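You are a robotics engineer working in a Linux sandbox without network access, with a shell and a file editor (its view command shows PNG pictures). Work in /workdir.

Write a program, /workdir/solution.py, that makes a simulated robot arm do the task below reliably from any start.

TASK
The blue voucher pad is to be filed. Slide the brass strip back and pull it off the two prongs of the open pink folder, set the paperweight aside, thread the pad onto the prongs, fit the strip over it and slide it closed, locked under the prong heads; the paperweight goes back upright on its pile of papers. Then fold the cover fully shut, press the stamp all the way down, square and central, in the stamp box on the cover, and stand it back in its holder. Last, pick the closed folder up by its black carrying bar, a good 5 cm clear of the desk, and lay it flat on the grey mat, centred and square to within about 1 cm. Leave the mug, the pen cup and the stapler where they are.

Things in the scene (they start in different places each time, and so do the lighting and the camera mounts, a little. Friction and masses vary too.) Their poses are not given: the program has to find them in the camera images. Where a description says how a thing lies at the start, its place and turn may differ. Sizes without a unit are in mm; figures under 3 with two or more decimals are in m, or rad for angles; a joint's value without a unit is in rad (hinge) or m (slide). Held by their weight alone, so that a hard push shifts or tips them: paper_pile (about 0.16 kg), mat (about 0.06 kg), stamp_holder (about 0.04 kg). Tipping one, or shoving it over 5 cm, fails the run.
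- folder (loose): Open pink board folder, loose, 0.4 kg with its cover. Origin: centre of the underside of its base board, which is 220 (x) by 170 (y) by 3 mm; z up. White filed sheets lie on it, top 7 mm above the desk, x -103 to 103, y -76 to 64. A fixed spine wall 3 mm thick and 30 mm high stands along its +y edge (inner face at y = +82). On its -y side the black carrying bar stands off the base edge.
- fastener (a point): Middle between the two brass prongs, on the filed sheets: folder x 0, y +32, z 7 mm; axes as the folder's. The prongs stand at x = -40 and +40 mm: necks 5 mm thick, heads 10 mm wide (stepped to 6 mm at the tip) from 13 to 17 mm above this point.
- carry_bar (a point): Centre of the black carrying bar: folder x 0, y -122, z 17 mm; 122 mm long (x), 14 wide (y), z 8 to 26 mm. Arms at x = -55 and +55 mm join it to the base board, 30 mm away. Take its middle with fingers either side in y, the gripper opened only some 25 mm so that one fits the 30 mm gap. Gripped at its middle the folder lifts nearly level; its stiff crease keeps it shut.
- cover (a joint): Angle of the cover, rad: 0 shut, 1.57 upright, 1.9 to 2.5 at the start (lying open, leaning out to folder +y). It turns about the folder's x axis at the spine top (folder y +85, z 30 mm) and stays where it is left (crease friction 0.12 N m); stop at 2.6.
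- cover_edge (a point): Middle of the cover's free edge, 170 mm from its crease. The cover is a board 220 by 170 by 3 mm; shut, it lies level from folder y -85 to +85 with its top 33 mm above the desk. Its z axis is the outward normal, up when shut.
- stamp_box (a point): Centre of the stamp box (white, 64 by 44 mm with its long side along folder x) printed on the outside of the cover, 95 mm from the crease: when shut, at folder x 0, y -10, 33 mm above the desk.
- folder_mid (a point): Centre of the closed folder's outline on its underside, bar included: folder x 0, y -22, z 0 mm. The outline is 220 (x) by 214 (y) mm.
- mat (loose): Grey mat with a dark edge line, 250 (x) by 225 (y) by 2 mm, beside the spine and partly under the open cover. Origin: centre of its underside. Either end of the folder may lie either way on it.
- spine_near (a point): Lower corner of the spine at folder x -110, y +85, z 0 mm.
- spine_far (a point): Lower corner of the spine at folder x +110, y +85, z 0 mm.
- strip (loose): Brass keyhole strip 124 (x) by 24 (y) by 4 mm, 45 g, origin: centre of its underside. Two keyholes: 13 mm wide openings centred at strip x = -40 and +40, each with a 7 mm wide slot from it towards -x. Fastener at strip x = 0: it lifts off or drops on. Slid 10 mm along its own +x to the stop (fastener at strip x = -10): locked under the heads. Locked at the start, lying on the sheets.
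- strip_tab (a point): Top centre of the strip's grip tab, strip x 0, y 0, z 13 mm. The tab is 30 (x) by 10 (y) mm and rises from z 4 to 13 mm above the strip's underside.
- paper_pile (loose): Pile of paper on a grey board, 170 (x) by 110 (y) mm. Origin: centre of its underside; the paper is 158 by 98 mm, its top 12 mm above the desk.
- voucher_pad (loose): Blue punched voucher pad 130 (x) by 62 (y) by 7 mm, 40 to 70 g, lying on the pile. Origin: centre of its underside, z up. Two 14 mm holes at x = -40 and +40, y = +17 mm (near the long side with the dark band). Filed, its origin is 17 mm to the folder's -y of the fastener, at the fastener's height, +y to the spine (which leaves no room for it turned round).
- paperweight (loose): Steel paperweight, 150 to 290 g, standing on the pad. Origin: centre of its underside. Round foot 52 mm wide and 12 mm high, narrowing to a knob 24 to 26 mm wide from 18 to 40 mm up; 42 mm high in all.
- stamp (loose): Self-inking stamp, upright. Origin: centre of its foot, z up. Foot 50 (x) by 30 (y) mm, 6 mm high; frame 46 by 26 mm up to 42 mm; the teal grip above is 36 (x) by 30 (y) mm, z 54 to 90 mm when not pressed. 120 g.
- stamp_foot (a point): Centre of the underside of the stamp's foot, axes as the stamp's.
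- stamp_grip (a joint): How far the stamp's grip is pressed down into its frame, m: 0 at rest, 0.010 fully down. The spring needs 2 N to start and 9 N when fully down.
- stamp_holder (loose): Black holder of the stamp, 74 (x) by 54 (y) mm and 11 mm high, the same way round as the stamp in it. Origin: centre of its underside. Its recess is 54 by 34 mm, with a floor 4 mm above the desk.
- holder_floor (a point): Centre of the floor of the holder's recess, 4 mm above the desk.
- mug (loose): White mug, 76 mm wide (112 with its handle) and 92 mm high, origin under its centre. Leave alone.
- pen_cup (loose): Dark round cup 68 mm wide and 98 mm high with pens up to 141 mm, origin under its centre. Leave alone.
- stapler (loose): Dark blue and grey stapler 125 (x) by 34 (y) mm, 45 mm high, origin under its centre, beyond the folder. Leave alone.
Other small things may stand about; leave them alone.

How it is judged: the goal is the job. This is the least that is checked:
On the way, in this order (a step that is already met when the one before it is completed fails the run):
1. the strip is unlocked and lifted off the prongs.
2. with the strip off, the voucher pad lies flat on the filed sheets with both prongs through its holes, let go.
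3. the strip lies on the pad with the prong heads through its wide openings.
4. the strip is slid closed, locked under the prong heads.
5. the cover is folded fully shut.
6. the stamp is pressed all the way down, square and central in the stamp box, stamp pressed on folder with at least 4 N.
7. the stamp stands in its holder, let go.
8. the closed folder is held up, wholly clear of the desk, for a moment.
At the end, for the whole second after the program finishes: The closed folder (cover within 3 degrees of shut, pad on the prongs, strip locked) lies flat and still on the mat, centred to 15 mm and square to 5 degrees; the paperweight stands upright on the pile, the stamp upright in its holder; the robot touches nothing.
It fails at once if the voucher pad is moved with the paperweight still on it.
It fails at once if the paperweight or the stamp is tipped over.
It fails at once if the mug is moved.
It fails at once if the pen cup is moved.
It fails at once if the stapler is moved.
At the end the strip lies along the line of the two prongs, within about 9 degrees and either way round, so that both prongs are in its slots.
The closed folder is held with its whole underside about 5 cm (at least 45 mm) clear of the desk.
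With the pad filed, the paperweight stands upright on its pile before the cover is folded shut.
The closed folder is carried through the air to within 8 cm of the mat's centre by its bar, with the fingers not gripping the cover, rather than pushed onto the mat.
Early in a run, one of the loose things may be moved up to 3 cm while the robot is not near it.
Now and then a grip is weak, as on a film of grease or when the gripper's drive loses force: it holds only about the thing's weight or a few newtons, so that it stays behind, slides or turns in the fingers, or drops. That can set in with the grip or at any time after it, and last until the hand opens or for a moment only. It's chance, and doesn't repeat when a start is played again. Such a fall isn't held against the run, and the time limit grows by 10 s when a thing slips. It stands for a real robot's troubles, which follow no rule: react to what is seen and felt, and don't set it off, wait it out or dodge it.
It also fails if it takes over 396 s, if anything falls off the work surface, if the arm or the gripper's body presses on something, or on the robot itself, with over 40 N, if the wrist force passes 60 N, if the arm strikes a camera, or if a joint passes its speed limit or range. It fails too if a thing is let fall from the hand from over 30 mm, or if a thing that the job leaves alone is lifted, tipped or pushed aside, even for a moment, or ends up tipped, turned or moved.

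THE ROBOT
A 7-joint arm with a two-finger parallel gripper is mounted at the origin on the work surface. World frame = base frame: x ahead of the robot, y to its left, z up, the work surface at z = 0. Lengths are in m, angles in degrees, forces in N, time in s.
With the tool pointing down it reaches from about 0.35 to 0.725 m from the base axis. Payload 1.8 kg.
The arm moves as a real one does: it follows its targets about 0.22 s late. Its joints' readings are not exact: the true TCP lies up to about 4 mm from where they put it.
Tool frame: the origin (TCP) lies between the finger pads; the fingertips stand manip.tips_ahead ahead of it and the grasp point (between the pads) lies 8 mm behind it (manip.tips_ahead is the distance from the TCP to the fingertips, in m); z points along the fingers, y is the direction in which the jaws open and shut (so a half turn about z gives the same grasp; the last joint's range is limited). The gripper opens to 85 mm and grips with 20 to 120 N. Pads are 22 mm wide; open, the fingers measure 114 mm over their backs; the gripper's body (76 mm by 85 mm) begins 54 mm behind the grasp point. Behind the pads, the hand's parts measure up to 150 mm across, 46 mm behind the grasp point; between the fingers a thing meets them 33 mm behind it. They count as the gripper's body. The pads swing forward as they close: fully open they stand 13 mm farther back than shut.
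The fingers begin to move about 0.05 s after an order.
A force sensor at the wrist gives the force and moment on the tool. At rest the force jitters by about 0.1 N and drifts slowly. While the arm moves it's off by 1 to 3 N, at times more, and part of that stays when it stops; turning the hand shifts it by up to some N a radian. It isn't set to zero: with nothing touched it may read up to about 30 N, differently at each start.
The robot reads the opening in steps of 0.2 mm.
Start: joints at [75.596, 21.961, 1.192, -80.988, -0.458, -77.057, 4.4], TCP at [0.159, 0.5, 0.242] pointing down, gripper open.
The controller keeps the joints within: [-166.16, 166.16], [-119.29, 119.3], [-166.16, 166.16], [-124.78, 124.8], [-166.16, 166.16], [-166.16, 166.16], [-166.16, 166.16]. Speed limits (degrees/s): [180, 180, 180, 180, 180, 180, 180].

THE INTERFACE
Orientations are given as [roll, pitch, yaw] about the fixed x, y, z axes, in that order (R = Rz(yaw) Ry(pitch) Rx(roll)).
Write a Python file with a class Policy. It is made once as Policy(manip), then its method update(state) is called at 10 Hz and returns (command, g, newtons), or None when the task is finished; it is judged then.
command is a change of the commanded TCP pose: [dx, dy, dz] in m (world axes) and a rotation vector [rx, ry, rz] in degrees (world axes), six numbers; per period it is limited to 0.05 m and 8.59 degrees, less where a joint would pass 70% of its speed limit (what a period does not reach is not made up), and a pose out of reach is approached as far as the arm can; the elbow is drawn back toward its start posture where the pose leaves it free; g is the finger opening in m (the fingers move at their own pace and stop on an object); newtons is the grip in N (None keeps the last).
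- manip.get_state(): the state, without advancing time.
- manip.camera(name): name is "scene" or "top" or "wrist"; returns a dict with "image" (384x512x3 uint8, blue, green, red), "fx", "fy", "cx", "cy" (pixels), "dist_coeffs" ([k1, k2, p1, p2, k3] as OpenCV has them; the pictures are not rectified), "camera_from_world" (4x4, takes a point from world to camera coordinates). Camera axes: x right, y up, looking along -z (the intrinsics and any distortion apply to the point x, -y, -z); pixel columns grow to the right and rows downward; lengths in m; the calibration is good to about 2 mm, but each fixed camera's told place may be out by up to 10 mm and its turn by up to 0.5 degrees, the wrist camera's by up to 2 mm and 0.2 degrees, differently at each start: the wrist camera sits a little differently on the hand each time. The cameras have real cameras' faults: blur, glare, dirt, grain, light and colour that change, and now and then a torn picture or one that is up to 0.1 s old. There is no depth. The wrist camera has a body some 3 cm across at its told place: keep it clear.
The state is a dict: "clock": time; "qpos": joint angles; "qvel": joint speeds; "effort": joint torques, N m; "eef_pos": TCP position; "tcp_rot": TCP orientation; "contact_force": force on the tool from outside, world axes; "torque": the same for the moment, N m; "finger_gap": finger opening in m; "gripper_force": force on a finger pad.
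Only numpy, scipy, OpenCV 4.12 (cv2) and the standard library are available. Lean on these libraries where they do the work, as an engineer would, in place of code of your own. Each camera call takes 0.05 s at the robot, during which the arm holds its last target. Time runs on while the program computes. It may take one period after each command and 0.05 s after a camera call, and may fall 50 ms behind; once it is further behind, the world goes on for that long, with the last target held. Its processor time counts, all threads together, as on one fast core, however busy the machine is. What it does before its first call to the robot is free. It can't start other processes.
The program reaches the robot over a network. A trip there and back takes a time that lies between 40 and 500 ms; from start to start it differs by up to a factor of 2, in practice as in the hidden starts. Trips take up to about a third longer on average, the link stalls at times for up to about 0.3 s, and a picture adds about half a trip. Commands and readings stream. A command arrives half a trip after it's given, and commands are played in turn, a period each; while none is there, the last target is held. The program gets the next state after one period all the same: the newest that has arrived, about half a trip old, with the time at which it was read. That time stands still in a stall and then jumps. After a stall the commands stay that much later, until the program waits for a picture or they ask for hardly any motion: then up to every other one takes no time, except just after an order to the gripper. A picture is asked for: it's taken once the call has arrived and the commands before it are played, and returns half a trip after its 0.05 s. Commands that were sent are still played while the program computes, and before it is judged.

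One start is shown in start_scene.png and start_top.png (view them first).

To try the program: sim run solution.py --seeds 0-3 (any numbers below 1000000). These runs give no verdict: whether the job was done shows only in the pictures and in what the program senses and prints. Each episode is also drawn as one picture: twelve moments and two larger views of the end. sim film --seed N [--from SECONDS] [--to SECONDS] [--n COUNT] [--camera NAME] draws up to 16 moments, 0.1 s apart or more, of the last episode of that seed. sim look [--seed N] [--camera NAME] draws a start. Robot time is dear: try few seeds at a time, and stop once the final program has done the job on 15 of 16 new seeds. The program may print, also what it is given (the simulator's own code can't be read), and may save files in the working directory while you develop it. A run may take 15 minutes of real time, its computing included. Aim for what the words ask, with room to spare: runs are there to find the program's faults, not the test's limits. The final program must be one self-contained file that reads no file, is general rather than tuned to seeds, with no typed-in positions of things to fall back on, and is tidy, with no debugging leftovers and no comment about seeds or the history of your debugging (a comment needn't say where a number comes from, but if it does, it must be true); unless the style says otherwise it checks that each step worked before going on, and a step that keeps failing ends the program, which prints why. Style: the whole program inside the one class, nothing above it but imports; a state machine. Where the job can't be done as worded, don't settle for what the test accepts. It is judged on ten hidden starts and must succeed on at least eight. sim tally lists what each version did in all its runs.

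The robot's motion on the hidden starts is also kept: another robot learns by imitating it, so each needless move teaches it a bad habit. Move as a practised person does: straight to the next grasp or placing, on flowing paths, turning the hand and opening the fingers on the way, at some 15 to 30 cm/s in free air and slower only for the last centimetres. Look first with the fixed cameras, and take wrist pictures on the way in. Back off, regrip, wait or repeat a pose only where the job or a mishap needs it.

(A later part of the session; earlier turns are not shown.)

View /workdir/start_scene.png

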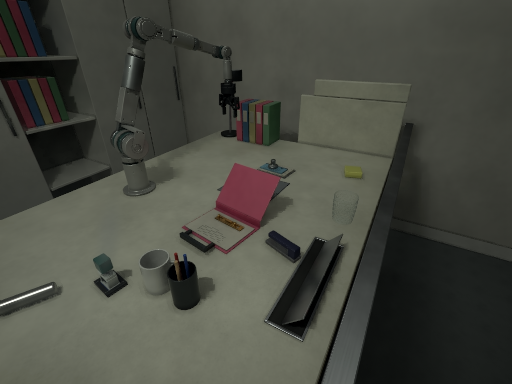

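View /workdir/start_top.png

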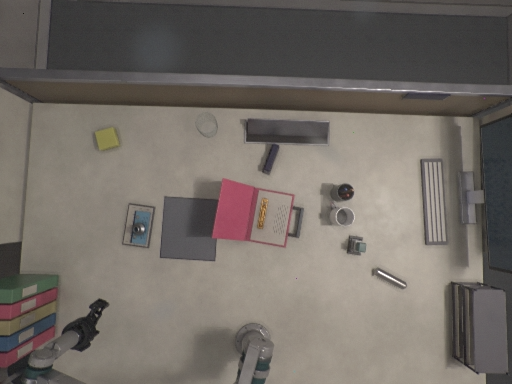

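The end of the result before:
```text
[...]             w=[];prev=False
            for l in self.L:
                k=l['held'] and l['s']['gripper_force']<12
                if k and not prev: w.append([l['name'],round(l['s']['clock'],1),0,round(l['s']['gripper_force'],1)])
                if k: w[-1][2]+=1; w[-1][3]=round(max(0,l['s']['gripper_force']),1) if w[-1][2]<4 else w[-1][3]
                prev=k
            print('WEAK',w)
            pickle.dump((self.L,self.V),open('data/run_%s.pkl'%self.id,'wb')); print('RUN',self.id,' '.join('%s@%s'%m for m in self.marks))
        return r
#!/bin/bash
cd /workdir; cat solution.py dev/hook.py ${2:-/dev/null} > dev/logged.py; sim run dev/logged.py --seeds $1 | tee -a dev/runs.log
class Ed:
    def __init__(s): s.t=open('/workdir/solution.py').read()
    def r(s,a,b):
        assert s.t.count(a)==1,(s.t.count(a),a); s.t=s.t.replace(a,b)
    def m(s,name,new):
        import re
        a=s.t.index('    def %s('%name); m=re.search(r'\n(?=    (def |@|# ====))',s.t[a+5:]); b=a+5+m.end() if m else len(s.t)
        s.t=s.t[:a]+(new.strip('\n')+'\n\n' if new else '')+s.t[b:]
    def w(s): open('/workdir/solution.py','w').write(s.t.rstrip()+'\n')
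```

```bash
cd /workdir && tail -5 solution.py; tail -30 dev/runs.log; ls pics | tail -20; cat dev/tr.py dev/show.py dev/t7.py dev/util.py; python3 dev/tr.py 219920455 15 22
```

```bash
cd /workdir && sim film --seed 5 --from 16 --to 22 --n 12
```

```text

    def unwound(self, pose):
        """A hand pose with its yaw counted within the last joint's range."""
        outward = np.arctan2(pose[1], pose[0])
        return np.array([*pose[:3], outward + self.wrap(pose[3] - outward), *pose[4:]])
    61.8 s, shut cover: the stamp from above is not to be seen
    61.8 s, shut cover: the stamp from above is not to be seen
    Stopping: 'shut cover' failed 5 times, last because the stamp from above is not to be seen.
    WEAK [['free strip', 7.7, 38, 5.0]]
    RUN 219919956 survey@0.0 take strip@0.9 free strip@7.6 park strip@10.1 take weight@12.2 park weight@18.8 take pad@21.6 thread pad@24.5 take strip@32.1 fit strip@36.0 lock strip@40.4 take weight@43.2 return weight@49.2 take weight@51.3 return weight@55.4 shut cover@59.9 shut cover@61.8 shut cover@61.8 shut cover@61.8 shut cover@61.8
seed 5: ran (93.67 s, 0.21 s of it while the program computed)
  peaks (forces smoothed over 0.04 s; joint_speed as a share of its limit): {'wrist_N': 33.22, 'joint_speed': 0.26}
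  printed:
    The job is done after 92.0 s.
    WEAK [['thread pad', 24.3, 68, 10.4]]
    RUN 219920455 survey@0.0 take strip@0.9 free strip@7.3 park strip@9.7 take weight@11.8 park weight@18.2 take pad@21.1 thread pad@24.1 take strip@31.8 fit strip@36.0 lock strip@40.1 take weight@42.9 return weight@49.3 shut cover@53.8 take stamp@60.3 press stamp@65.7 return stamp@71.5 take folder@77.5 lay folder@84.5
seed 6: ran (104.56 s, 0.39 s of it while the program computed)
  peaks (forces smoothed over 0.04 s; joint_speed as a share of its limit): {'wrist_N': 17.19, 'joint_speed': 0.21}
  printed:
    45.8 s, lock strip: the strip is not locked
    The job is done after 102.9 s.
    WEAK []
    RUN 219920428 survey@0.0 take strip@0.8 free strip@7.8 park strip@10.3 take weight@12.4 park weight@18.9 take pad@21.8 thread pad@24.6 take strip@32.2 fit strip@36.4 lock strip@40.5 take strip@47.7 lock strip@51.7 take weight@54.3 return weight@60.7 shut cover@65.3 take stamp@71.8 press stamp@76.9 return stamp@82.6 take folder@88.0 lay folder@95.1
seed 7: ran (103.31 s, 0.34 s of it while the program computed)
  peaks (forces smoothed over 0.04 s; joint_speed as a share of its limit): {'wrist_N': 17.75, 'joint_speed': 0.3}
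  printed:
    37.5 s, fit strip: the strip has slipped out of the fingers
    The job is done after 101.5 s.
    WEAK [['fit strip', 36.6, 9, 1.3]]
    RUN 219920588 survey@0.0 take strip@1.0 free strip@7.6 park strip@10.1 take weight@12.2 park weight@19.0 take pad@21.8 thread pad@24.7 take strip@32.5 fit strip@36.5 take strip@38.5 fit strip@42.4 lock strip@46.7 take weight@49.6 return weight@56.2 shut cover@60.9 take stamp@68.2 press stamp@73.8 return stamp@79.8 take folder@86.2 lay folder@93.4
seed 4 drawn, picture: /workdir/pics/film_32_4.png
seed 5 drawn, picture: /workdir/pics/film_32_5.png
seed 6 drawn, picture: /workdir/pics/film_32_6.png
seed 7 drawn, picture: /workdir/pics/film_32_7.png
4 run
film_22_0.png
film_22_1.png
film_24_0.png
film_24_1.png
film_28_0.png
film_28_1.png
film_28_2.png
film_28_3.png
film_32_4.png
film_32_5.png
film_32_6.png
film_32_7.png
look_1.png
look_2.png
look_3.png
m1.png
m2.png
m3.png
part_0_1.png
part_1_1.png
from util import *
L,V=pickle.load(open('data/run_%s.pkl'%sys.argv[1],'rb'));a,b=map(float,sys.argv[2:4]);n=int(sys.argv[4]) if len(sys.argv)>4 else 1
np.set_printoptions(precision=1)
for l in L[::n]:
    s=l['s']
    if a<=s['clock']<=b:
        w=np.r_[s['contact_force'],s['torque']]-(l['tare'] if l['tare'] is not None else 0)
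        print('%-12s %.2f'%(l['name'],s['clock']),mm(l['cmd']),mm(l['act'])[:4],'F',w[:3],'T',(w[3:]*100).round(),'g %.0f %.1f %.0f'%(l['gap']*1000,s['finger_gap']*1000,s['gripper_force']))
from util import *
sys.path.insert(0,'.')
from solution import Policy
from types import SimpleNamespace as NS
p=Policy(NS(tips_ahead=.011))
L,V=pickle.load(open('data/run_%s.pkl'%sys.argv[1],'rb'))
sel=[int(a) for a in sys.argv[2:]];k=2 if sel else 1
ims=[]
for i,r in enumerate(V):
    if sel and i not in sel: continue
    v=p.develop(r['shot']);im=canvas(v,k)
    print(i,r['name'],round(r['t'],1))
    for n,g,q,ql,fr,cl in r['fits']:
        p.place_camera(v,fr);v.clear=np.unpackbits(cl).reshape(384,512)
        if n in p.outlines: draw(p,im,v,p.outlines[n],q,k,(0,255,0) if ql>.6 else (0,0,255))
        print('     %-16s %.2f'%(n,ql),mm(q),'was',mm(r['held'] if fr[2,3]<.135 and abs(fr[0,3]-.083)<.005 and r['held'] is not None else g)[:4])
    cv2.putText(im,'%d %s %.1f'%(i,r['name'],r['t']),(5,18),0,.55,(255,0,0),2);ims.append(im)
sheet(ims,2 if sel else 4,'pics/m1.png')
from util import *
sys.path.insert(0,'.')
from solution import Policy
from types import SimpleNamespace as NS
D=[pickle.load(open(f,'rb')) for f in sorted(glob.glob('data/start_*'))]
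ims=[]
for i,d in enumerate(D):
    m=NS(tips_ahead=.011,camera=lambda n:d[n],get_state=lambda:d['state'])
    p=Policy(m);p.sense(d['state']);t=time.process_time()
    v=p.develop(d['top']);im=canvas(v,2)
    try:
        list(p.survey());t1=time.process_time();p.see_desk(p.develop(d['top2']));t2=time.process_time()
        print(i,'%.2f %.2f'%(t1-t,t2-t1),p.cover,p.aside)
    except p.Trouble as e: print(i,e)
    for n,o in dict(folder='open folder',pad='pad',pile='pile',holder='stamp from above').items():
        if n in p.poses: draw(p,im,v,p.outlines[o],p.poses[n],2)
    if 'mug' in p.poses:
        draw(p,im,v,np.vstack([p.ring(0,0,.092,.036,p.ANY),p.box((.042,.07),(-.005,.005),.075,p.ANY)]),p.poses['mug'],2,(0,0,255));draw(p,im,v,p.outlines['pen cup'],p.poses['pen cup'],2,(255,0,0))
        p.poses['mat']=p.level([.55,.2,0]);
        try: print('   bar',mm(p.relative(p.poses['folder'],p.bar_grasp())),[mm(p.relative(p.poses['folder'],p.poses[n]))[:2]+[0,122] for n in ('pen cup','mug','stamp')])
        except p.Trouble as e: print(e)
    if 0:
        draw(p,im,v,p.outlines['weight'],p.level(p.at(p.poses['pile'],p.aside)),2,(0,0,255))
        a,b=p.cover_points(p.cover,(-.11,.11),[.17]);draw(p,im,v,p.line(a,b,(0,1,0),p.PINK),p.poses['folder'],2,(255,0,0))
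    ims.append(im[290:590,500:810])
sheet(ims,5,'pics/m1.png')
import pickle,glob,cv2,numpy as np,time,sys
np.set_printoptions(precision=2,suppress=True,linewidth=200)
def canvas(v,k=1):
    return cv2.resize(np.clip(v.image*200,0,255).astype('u1'),None,fx=k,fy=k,interpolation=cv2.INTER_CUBIC)
def draw(p,im,v,o,pose,k=1,col=(0,255,0)):
    _,px,n=p.silhouette(v,o,pose)
    for q in px:
        x,y=int(round(q[0])),int(round(q[1]))
        ok=0<=x<512 and 0<=y<384 and v.clear[y,x]
        if abs(q).max()<5000: cv2.circle(im,tuple(((q+.5)*k*16-8).astype(int)),12 if k==1 else 18,col if ok else (255,0,255),-1,cv2.LINE_AA,4)
def sheet(ims,n,f):
    ims=list(ims)
    while len(ims)%n: ims.append(ims[0]*0)
    cv2.imwrite(f,np.vstack([np.hstack(ims[i:i+n]) for i in range(0,len(ims),n)]))
def mm(p): return np.r_[p[:3]*1000,np.degrees(p[3:])]
take weight  15.06 [462.9 481.2 115.1  -2.7  -0.   -0. ] [476.9 398.6 148.9  -3. ] F [ 0.2  0.9 -0.1] T [-1. -2. -2.] g 46 46.0 0
take weight  15.13 [462.8 481.5 115.   -2.7  -0.   -0. ] [474.1 416.6 142.7  -3.1] F [0.1 0.2 0.8] T [-0.  1. -2.] g 46 46.0 0
take weight  15.24 [462.8 481.5 115.   -2.7   0.    0. ] [469.5 441.3 134.1  -3.1] F [-0.6 -0.1  0.6] T [-0. -1. -3.] g 46 46.0 0
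take weight  15.26 [462.8 481.5 115.   -2.7   0.    0. ] [468.7 444.9 132.9  -3.1] F [-0.9  0.1 -0.2] T [-0. -3. -3.] g 46 46.0 0
take weight  15.46 [462.8 481.5 115.   -2.7   0.    0. ] [463.5 474.2 122.2  -2.9] F [-0.3 -0.   0.4] T [ 1.  2. -1.] g 46 46.0 0
take weight  15.57 [462.8 481.5 115.   -2.7   0.    0. ] [463.1 479.1 119.   -2.8] F [ 0.1 -0.1 -0.4] T [-2. -1. -2.] g 46 46.0 0
take weight  15.66 [463.1 481.4 115.3  -2.7  -0.1   0. ] [463.7 481.2 116.1  -2.8] F [ 0.5 -0.2 -0.4] T [-1. -3. -1.] g 46 46.0 0
take weight  16.10 [462.5 481.5 113.9  -2.7  -0.1   0. ] [463.5 481.3 116.   -2.8] F [0.1 0.1 0.1] T [ 1. -1.  0.] g 46 46.0 0
take weight  16.21 [460.6 481.6 109.2  -2.7  -0.    0. ] [463.4 481.4 115.9  -2.7] F [ 0.2 -0.1 -0.1] T [-1. -2. -1.] g 46 46.0 0
take weight  16.31 [457.  481.8 100.3  -2.6  -0.    0. ] [463.4 481.4 115.9  -2.7] F [ 0.3  0.  -0.3] T [-2. -2.  0.] g 46 46.0 0
take weight  16.38 [453.  482.   89.3  -2.5  -0.    0. ] [463.3 481.4 115.8  -2.7] F [ 0.2  0.  -0.1] T [-1. -3. -1.] g 46 46.0 0
take weight  16.49 [450.2 482.2  79.4  -2.4  -0.    0. ] [463.1 481.4 115.6  -2.7] F [ 0.5  0.  -0.2] T [-3. -3. -0.] g 46 46.0 0
take weight  16.59 [449.  482.3  71.7  -2.4  -0.    0. ] [463.3 482.  114.9  -2.7] F [0.8 0.7 0.1] T [ 3. -5. -2.] g 46 46.0 0
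take weight  16.69 [448.8 482.3  65.5  -2.4  -0.    0. ] [462.  482.3 109.5  -2.7] F [0.3 0.4 0.1] T [ 0. -3.  0.] g 46 46.0 0
take weight  16.80 [448.8 482.3  59.6  -2.4   0.    0. ] [459.2 481.  100.   -2.7] F [-0.6  0.4  0.5] T [ 0. -2. -0.] g 46 46.0 0
take weight  16.89 [448.8 482.3  54.8  -2.4   0.    0. ] [456.5 480.2  91.   -2.7] F [ 0.9 -0.2 -0.1] T [-2. -6. -2.] g 46 46.0 0
take weight  17.00 [448.8 482.3  51.8  -2.4   0.    0. ] [451.5 481.4  81.   -2.5] F [0.6 0.5 0.6] T [0. 0. 2.] g 46 46.0 0
take weight  17.10 [448.8 482.3  50.5  -2.4   0.    0. ] [448.3 482.9  73.4  -2.3] F [0.9 0.1 0.1] T [ 1. -3. -2.] g 46 46.0 0
take weight  17.21 [448.8 482.3  50.3  -2.4   0.    0. ] [446.  484.8  66.1  -2.2] F [-0.1  0.9 -1.1] T [ 4.  2. -1.] g 46 46.0 0
take weight  17.31 [448.8 482.3  50.3  -2.4   0.    0. ] [448.1 483.   60.6  -2.2] F [ 0.3 -0.2  0.5] T [ 0. -1.  0.] g 46 46.0 0
take weight  17.36 [448.8 482.3  50.3  -2.4   0.    0. ] [448.8 482.3  58.2  -2.3] F [0.2 0.2 0.4] T [ 2. -2. -1.] g 46 46.0 0
take weight  17.50 [448.8 482.3  50.3  -2.4   0.    0. ] [450.3 480.9  53.6  -2.6] F [ 0.4  0.3 -0.2] T [-1. -5. -0.] g 46 46.0 0
take weight  17.60 [448.8 482.3  50.3  -2.4   0.    0. ] [451.2 480.1  52.1  -2.6] F [0. 0. 0.] T [0. 0. 0.] g 0 46.0 0
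take weight  17.68 [448.8 482.3  50.3  -2.4   0.    0. ] [450.2 481.   51.4  -2.6] F [-0.5  0.3 -0.3] T [ 3.  2. -0.] g 0 46.0 0
take weight  17.80 [448.8 482.3  50.3  -2.4   0.    0. ] [449.2 482.1  51.1  -2.4] F [-0.1  0.1 -0.1] T [ 2.  1. -0.] g 0 46.0 0
take weight  17.90 [448.8 482.3  50.3  -2.4   0.    0. ] [448.5 482.7  50.9  -2.3] F [ 0.1 -0.1 -0.4] T [ 0. -1. -1.] g 0 40.2 0
take weight  18.00 [448.8 482.3  50.3  -2.4   0.    0. ] [448.5 484.6  50.8  -2.3] F [0.4 1.1 0.9] T [-4. 11. -0.] g 0 25.3 3
take weight  18.07 [448.8 482.3  50.3  -2.4   0.    0. ] [448.5 484.6  51.1  -2.1] F [ 0.5 -0.7 -0.4] T [-4. -4.  1.] g 0 24.1 30
park weight  18.19 [448.8 482.3  50.4  -2.4   0.    0. ] [448.3 484.5  51.1  -2.2] F [-0.3  0.7  2.3] T [6. 4. 2.] g 0 24.1 30
park weight  18.27 [448.8 482.3  52.   -2.4   0.    0. ] [448.1 484.1  51.1  -2.2] F [-0.2  0.7  2.2] T [ 7. -2.  2.] g 0 24.1 30
park weight  18.40 [448.8 482.3  57.   -2.4   0.    0. ] [448.  483.7  51.   -2.2] F [-0.1  1.1  3.3] T [14. -4.  1.] g 0 24.1 30
park weight  18.51 [447.8 481.9  64.7  -2.4   0.    0. ] [448.  483.5  51.   -2.2] F [0.  1.  3.9] T [19. -3.  1.] g 0 24.1 30
park weight  18.60 [442.9 480.3  71.1  -2.4   0.    0. ] [447.9 483.3  51.   -2.3] F [0.4 1.6 4.4] T [22. -4.  1.] g 0 24.1 30
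park weight  18.71 [432.6 476.9  73.9  -2.4   0.    0. ] [447.8 482.5  51.   -2.3] F [0.4 1.8 4.2] T [25. -4.  0.] g 0 24.1 30
park weight  18.78 [419.1 472.4  74.4  -2.4   0.    0. ] [447.5 481.5  51.1  -2.4] F [0.5 1.  1.5] T [15. -6.  0.] g 0 24.1 30
park weight  18.90 [404.8 467.7  74.4  -2.4   0.    0. ] [446.4 479.8  52.8  -2.5] F [ 0.   0.7 -1.2] T [10. -4. -0.] g 0 23.9 26
park weight  19.01 [390.6 462.9  74.4  -2.4   0.    0. ] [446.1 479.   60.7  -2.5] F [-0.6  0.7 -2.5] T [1. 2. 1.] g 0 23.7 28
park weight  19.10 [376.4 458.2  74.4  -2.4   0.    0. ] [445.1 476.5  68.5  -2.8] F [ 0.6  0.4 -1.9] T [ 2. -6. -1.] g 0 23.5 30
park weight  19.20 [362.1 453.5  74.4  -2.4   0.    0. ] [436.7 472.8  72.5  -2.8] F [ 1.5  0.4 -1.4] T [  2. -10.  -1.] g 0 23.5 30
park weight  19.30 [347.9 448.8  74.4  -2.4   0.    0. ] [421.5 471.4  73.8  -2.7] F [ 0.5  0.3 -1.9] T [ 5.  0. -1.] g 0 23.5 30
park weight  19.40 [333.7 444.   74.4  -2.4   0.    0. ] [407.  468.4  74.8  -2.5] F [-0.5  0.2 -0.8] T [3. 1. 1.] g 0 23.5 30
park weight  19.51 [320.3 439.6  73.8  -2.4   0.    0. ] [391.  464.3  75.1  -2.3] F [-0.1  0.3 -2.7] T [ 1. -2. -0.] g 0 23.5 30
park weight  19.60 [310.6 436.4  70.6  -2.4   0.    0. ] [378.  460.   75.3  -2.3] F [ 0.2  0.7 -2.5] T [ 1. -3. -1.] g 0 23.5 30
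park weight  19.71 [306.3 434.9  63.7  -2.4   0.    0. ] [363.  454.7  75.5  -2.3] F [ 0.2  1.1 -2.3] T [ 2. -2. -2.] g 0 23.5 30
park weight  19.81 [305.5 434.7  54.9  -2.4   0.    0. ] [348.8 450.   75.5  -2.4] F [ 0.5  0.6 -2.3] T [ 1. -1. -1.] g 0 23.5 30
park weight  19.91 [305.5 434.7  47.5  -2.4   0.    0. ] [334.8 445.4  75.4  -2.3] F [ 1.1  0.3 -2.1] T [ 1. -4. -1.] g 0 23.5 30
park weight  19.98 [305.5 434.7  42.3  -2.4   0.    0. ] [324.7 441.8  74.5  -2.3] F [-0.1 -0.  -1.6] T [ 4.  2. -0.] g 0 23.5 30
park weight  20.08 [305.5 434.7  38.3  -2.4   0.    0. ] [315.1 438.5  71.2  -2.3] F [-0.7 -0.3 -1.3] T [2. 3. 0.] g 0 23.5 30
park weight  20.20 [305.5 434.7  35.3  -2.4   0.    0. ] [309.2 436.3  64.5  -2.3] F [-0.5 -0.2 -2.5] T [-1.  3.  0.] g 0 23.5 30
park weight  20.29 [305.5 434.7  33.8  -2.4   0.    0. ] [308.1 436.1  59.7  -2.3] F [-0.5  0.7 -2. ] T [6. 1. 0.] g 0 23.5 30
park weight  20.41 [305.5 434.7  33.4  -2.4   0.    0. ] [306.7 435.1  51.2  -2.4] F [ 0.1  0.2 -2.6] T [-1.  2. -1.] g 0 23.5 30
park weight  20.51 [305.5 434.7  33.4  -2.4   0.    0. ] [306.2 434.8  45.1  -2.4] F [ 0.4  0.5 -2.2] T [ 3.  1. -0.] g 0 23.5 30
park weight  20.58 [305.5 434.7  33.4  -2.4   0.    0. ] [307.2 435.4  44.   -2.3] F [-2.7 -1.1 17.1] T [-38.  55.  -1.] g 0 23.5 31
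park weight  20.70 [305.5 434.7  33.4  -2.4   0.    0. ] [308.9 436.4  43.8  -2.2] F [-4.1 -2.9 26.3] T [-59.  78.   0.] g 0 23.5 32
park weight  20.80 [305.5 434.7  33.4  -2.4   0.    0. ] [309.7 436.9  43.8  -2.2] F [-5.3 -3.  30.8] T [-69.  89.   1.] g 46 23.5 32
park weight  20.89 [305.5 434.7  33.4  -2.4   0.    0. ] [310.  437.2  43.7  -2.2] F [-5.4 -3.3 32.8] T [-74.  94.   2.] g 46 23.5 33
park weight  21.01 [305.5 434.7  33.4  -2.4   0.    0. ] [310.3 437.3  43.7  -2.2] F [-5.2 -3.5 32.8] T [-76.  91.   1.] g 46 23.5 33
take pad     21.11 [305.5 434.7  33.5  -2.4   0.    0. ] [309.3 438.2  38.4  -2.5] F [ 2.1  3.7 -1.5] T [ 26. -13.  -1.] g 46 30.6 0
take pad     21.21 [305.5 434.7  35.   -2.4   0.    0. ] [309.  434.5  35.4  -2.5] F [ 1.3 -0.2  1. ] T [-1. -7. -1.] g 46 45.1 0
take pad     21.30 [305.5 434.7  40.1  -2.4   0.    0. ] [308.5 432.8  34.4  -2.6] F [ 0.6 -0.9 -0.2] T [-10.  -2.  -0.] g 46 46.0 0
take pad     21.40 [305.5 434.7  50.   -2.4   0.    0. ] [307.2 433.9  33.9  -2.6] F [0.2 1.  0.3] T [ 5.  3. -2.] g 46 46.0 0
take pad     21.51 [306.8 435.1  62.8  -2.4   0.    0. ] [305.8 434.5  33.8  -2.4] F [-0.1  0.5  0. ] T [ 5. -2. -2.] g 46 46.0 0
take pad     21.57 [312.8 436.9  74.   -2.4   0.    0. ] [305.2 434.5  33.9  -2.3] F [-0.1  0.5  0.5] T [ 4. -0. -1.] g 46 46.0 0
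take pad     21.70 [326.4 441.   80.8  -2.4   0.    0. ] [303.6 433.3  34.   -2.3] F [ 0.3  0.2 -0.4] T [ 3. -3. -1.] g 75 46.0 0
take pad     21.81 [347.1 447.2  83.2  -2.4   0.    0. ] [303.4 432.4  39.5  -2.3] F [ 0.4  0.8 -0.4] T [ 2. -1.  0.] g 75 46.0 0
take pad     21.90 [371.4 454.5  82.7  -2.4   0.    0. ] [304.6 433.6  48.6  -2.3] F [-0.3  0.9  0.4] T [5. 3. 0.] g 75 46.0 0
take pad     21.96 [396.1 461.9  80.6  -2.4   0.    0. ] [305.5 434.8  55.3  -2.2] F [0.2 0.1 0.4] T [ 3. -0. -1.] g 75 46.0 0
```

```text
picture: /workdir/pics/part_2_5.png
```

View /workdir/pics/part_2_5.png

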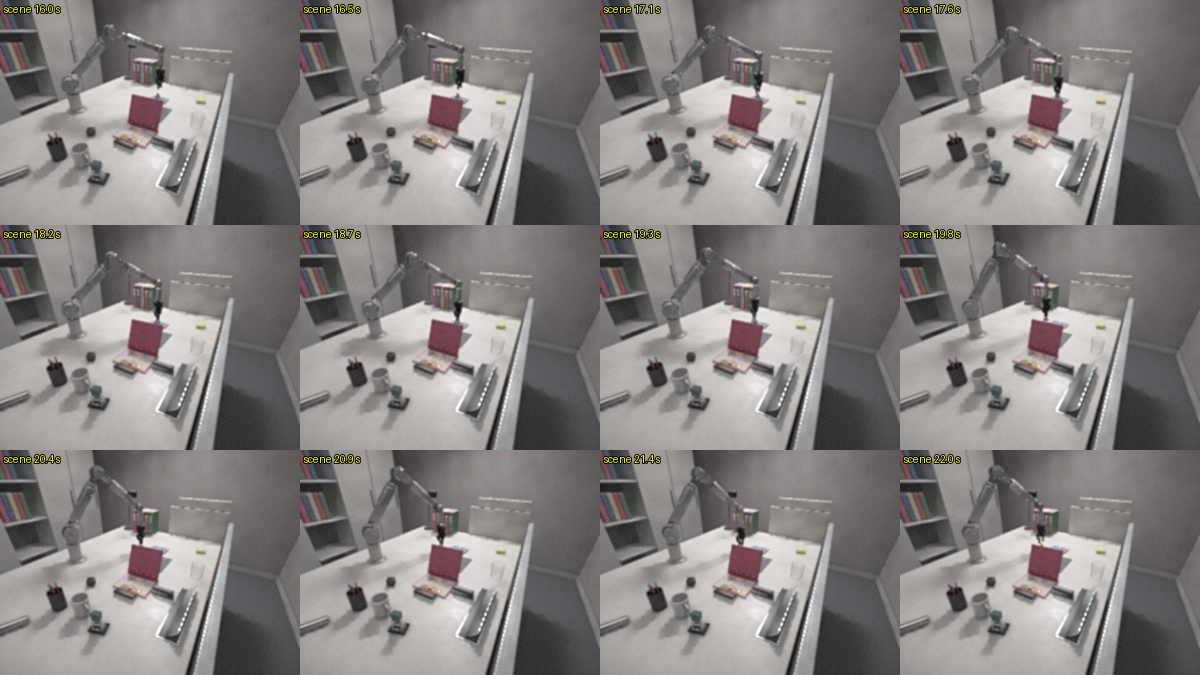

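```bash
cd /workdir && cat > dev/gaps.py <<'E'
from util import *
for f in sorted(glob.glob('data/run_*')):
    L,V=pickle.load(open(f,'rb'));seg=[];out=[]
    for l in L:
        if l.get('held'): seg.append(l)
        elif seg:
            g=[x['s']['finger_gap']*1000 for x in seg];F=[x['s']['gripper_force'] for x in seg]
            out.append('%s g %.1f/%.1f/%.1f F %.0f/%.0f'%(seg[0]['name'],g[0],min(g),max(g),min(F),np.median(F)));seg=[]
    print(f);print('   '+'\n   '.join(o for o in out if len(sys.argv)<2 or any(a in o for a in sys.argv[1:])))
E
python3 dev/gaps.py weight stamp folder; python3 dev/show.py 219919956 16 17
```

View /workdir/pics/film_32_5.png

```text
data/run_218301752.pkl
   park weight g 24.1/24.1/24.1 F 30/30
   return weight g 23.9/23.9/23.9 F 30/30
   press stamp g 29.1/29.1/29.1 F 52/52
   press stamp g 29.1/29.1/29.1 F 52/52
   take folder g 11.2/11.2/11.2 F 114/114
   take folder g 11.2/11.2/11.2 F 114/114
   take folder g 11.2/11.2/11.2 F 114/114
   take folder g 11.2/11.2/11.2 F 114/114
data/run_218302348.pkl
   park weight g 24.1/24.1/24.1 F 30/30
data/run_219306547.pkl
   park weight g 23.9/23.9/23.9 F 29/29
   return weight g 23.9/23.9/23.9 F 30/30
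   press stamp g 29.1/29.1/29.1 F 52/52
   take folder g 11.4/11.2/12.3 F 73/116
data/run_219306773.pkl
   park weight g 23.9/23.9/23.9 F 30/30
   return weight g 23.9/23.9/23.9 F 30/30
   press stamp g 29.1/29.1/29.1 F 52/52
   take folder g 11.4/11.4/11.4 F 113/113
   take folder g 11.4/11.4/11.4 F 113/113
data/run_219306938.pkl
   park weight g 24.1/24.1/24.1 F 30/30
   return weight g 23.9/23.9/23.9 F 30/30
   press stamp g 29.1/29.1/29.1 F 52/52
   take folder g 11.4/11.4/11.4 F 113/113
data/run_219307144.pkl
   park weight g 23.9/23.9/23.9 F 30/30
   return weight g 23.9/23.9/23.9 F 29/29
   press stamp g 29.1/29.1/29.1 F 52/52
   take folder g 11.4/11.4/11.4 F 113/113
data/run_219919956.pkl
   park weight g 24.1/24.1/24.1 F 30/30
   return weight g 23.9/23.9/24.4 F 13/18
   return weight g 23.9/23.9/23.9 F 30/30
data/run_219920428.pkl
   park weight g 23.9/23.9/23.9 F 30/30
   return weight g 23.9/23.9/23.9 F 30/30
   press stamp g 29.1/29.1/29.1 F 52/52
   take folder g 11.4/11.4/11.4 F 113/113
data/run_219920455.pkl
   park weight g 24.1/23.5/24.1 F 26/30
   return weight g 23.9/23.9/23.9 F 30/30
   press stamp g 29.1/29.1/29.1 F 52/52
   take folder g 11.4/11.4/11.4 F 113/113
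data/run_219920588.pkl
   park weight g 23.9/23.9/23.9 F 30/30
   return weight g 23.9/23.7/23.9 F 30/30
   press stamp g 29.1/29.1/29.1 F 52/52
   take folder g 11.4/11.4/11.4 F 113/113
16 shut cover 61.8
     open folder      0.99 [ 526.71 -130.25    0.     -3.22    0.      0.  ] was [ 524.65 -130.73    0.     -2.45]
     stamp from above 0.45 [ 605.9  -405.54    0.     17.53    0.      0.  ] was [ 606.87 -406.      0.     15.  ]
17 shut cover 61.8
     open folder      1.00 [ 526.68 -130.23    0.     -3.24    0.      0.  ] was [ 524.65 -130.73    0.     -2.45]
     stamp from above 0.45 [ 605.4  -406.04    0.     16.93    0.      0.  ] was [ 606.87 -406.      0.     15.  ]
```

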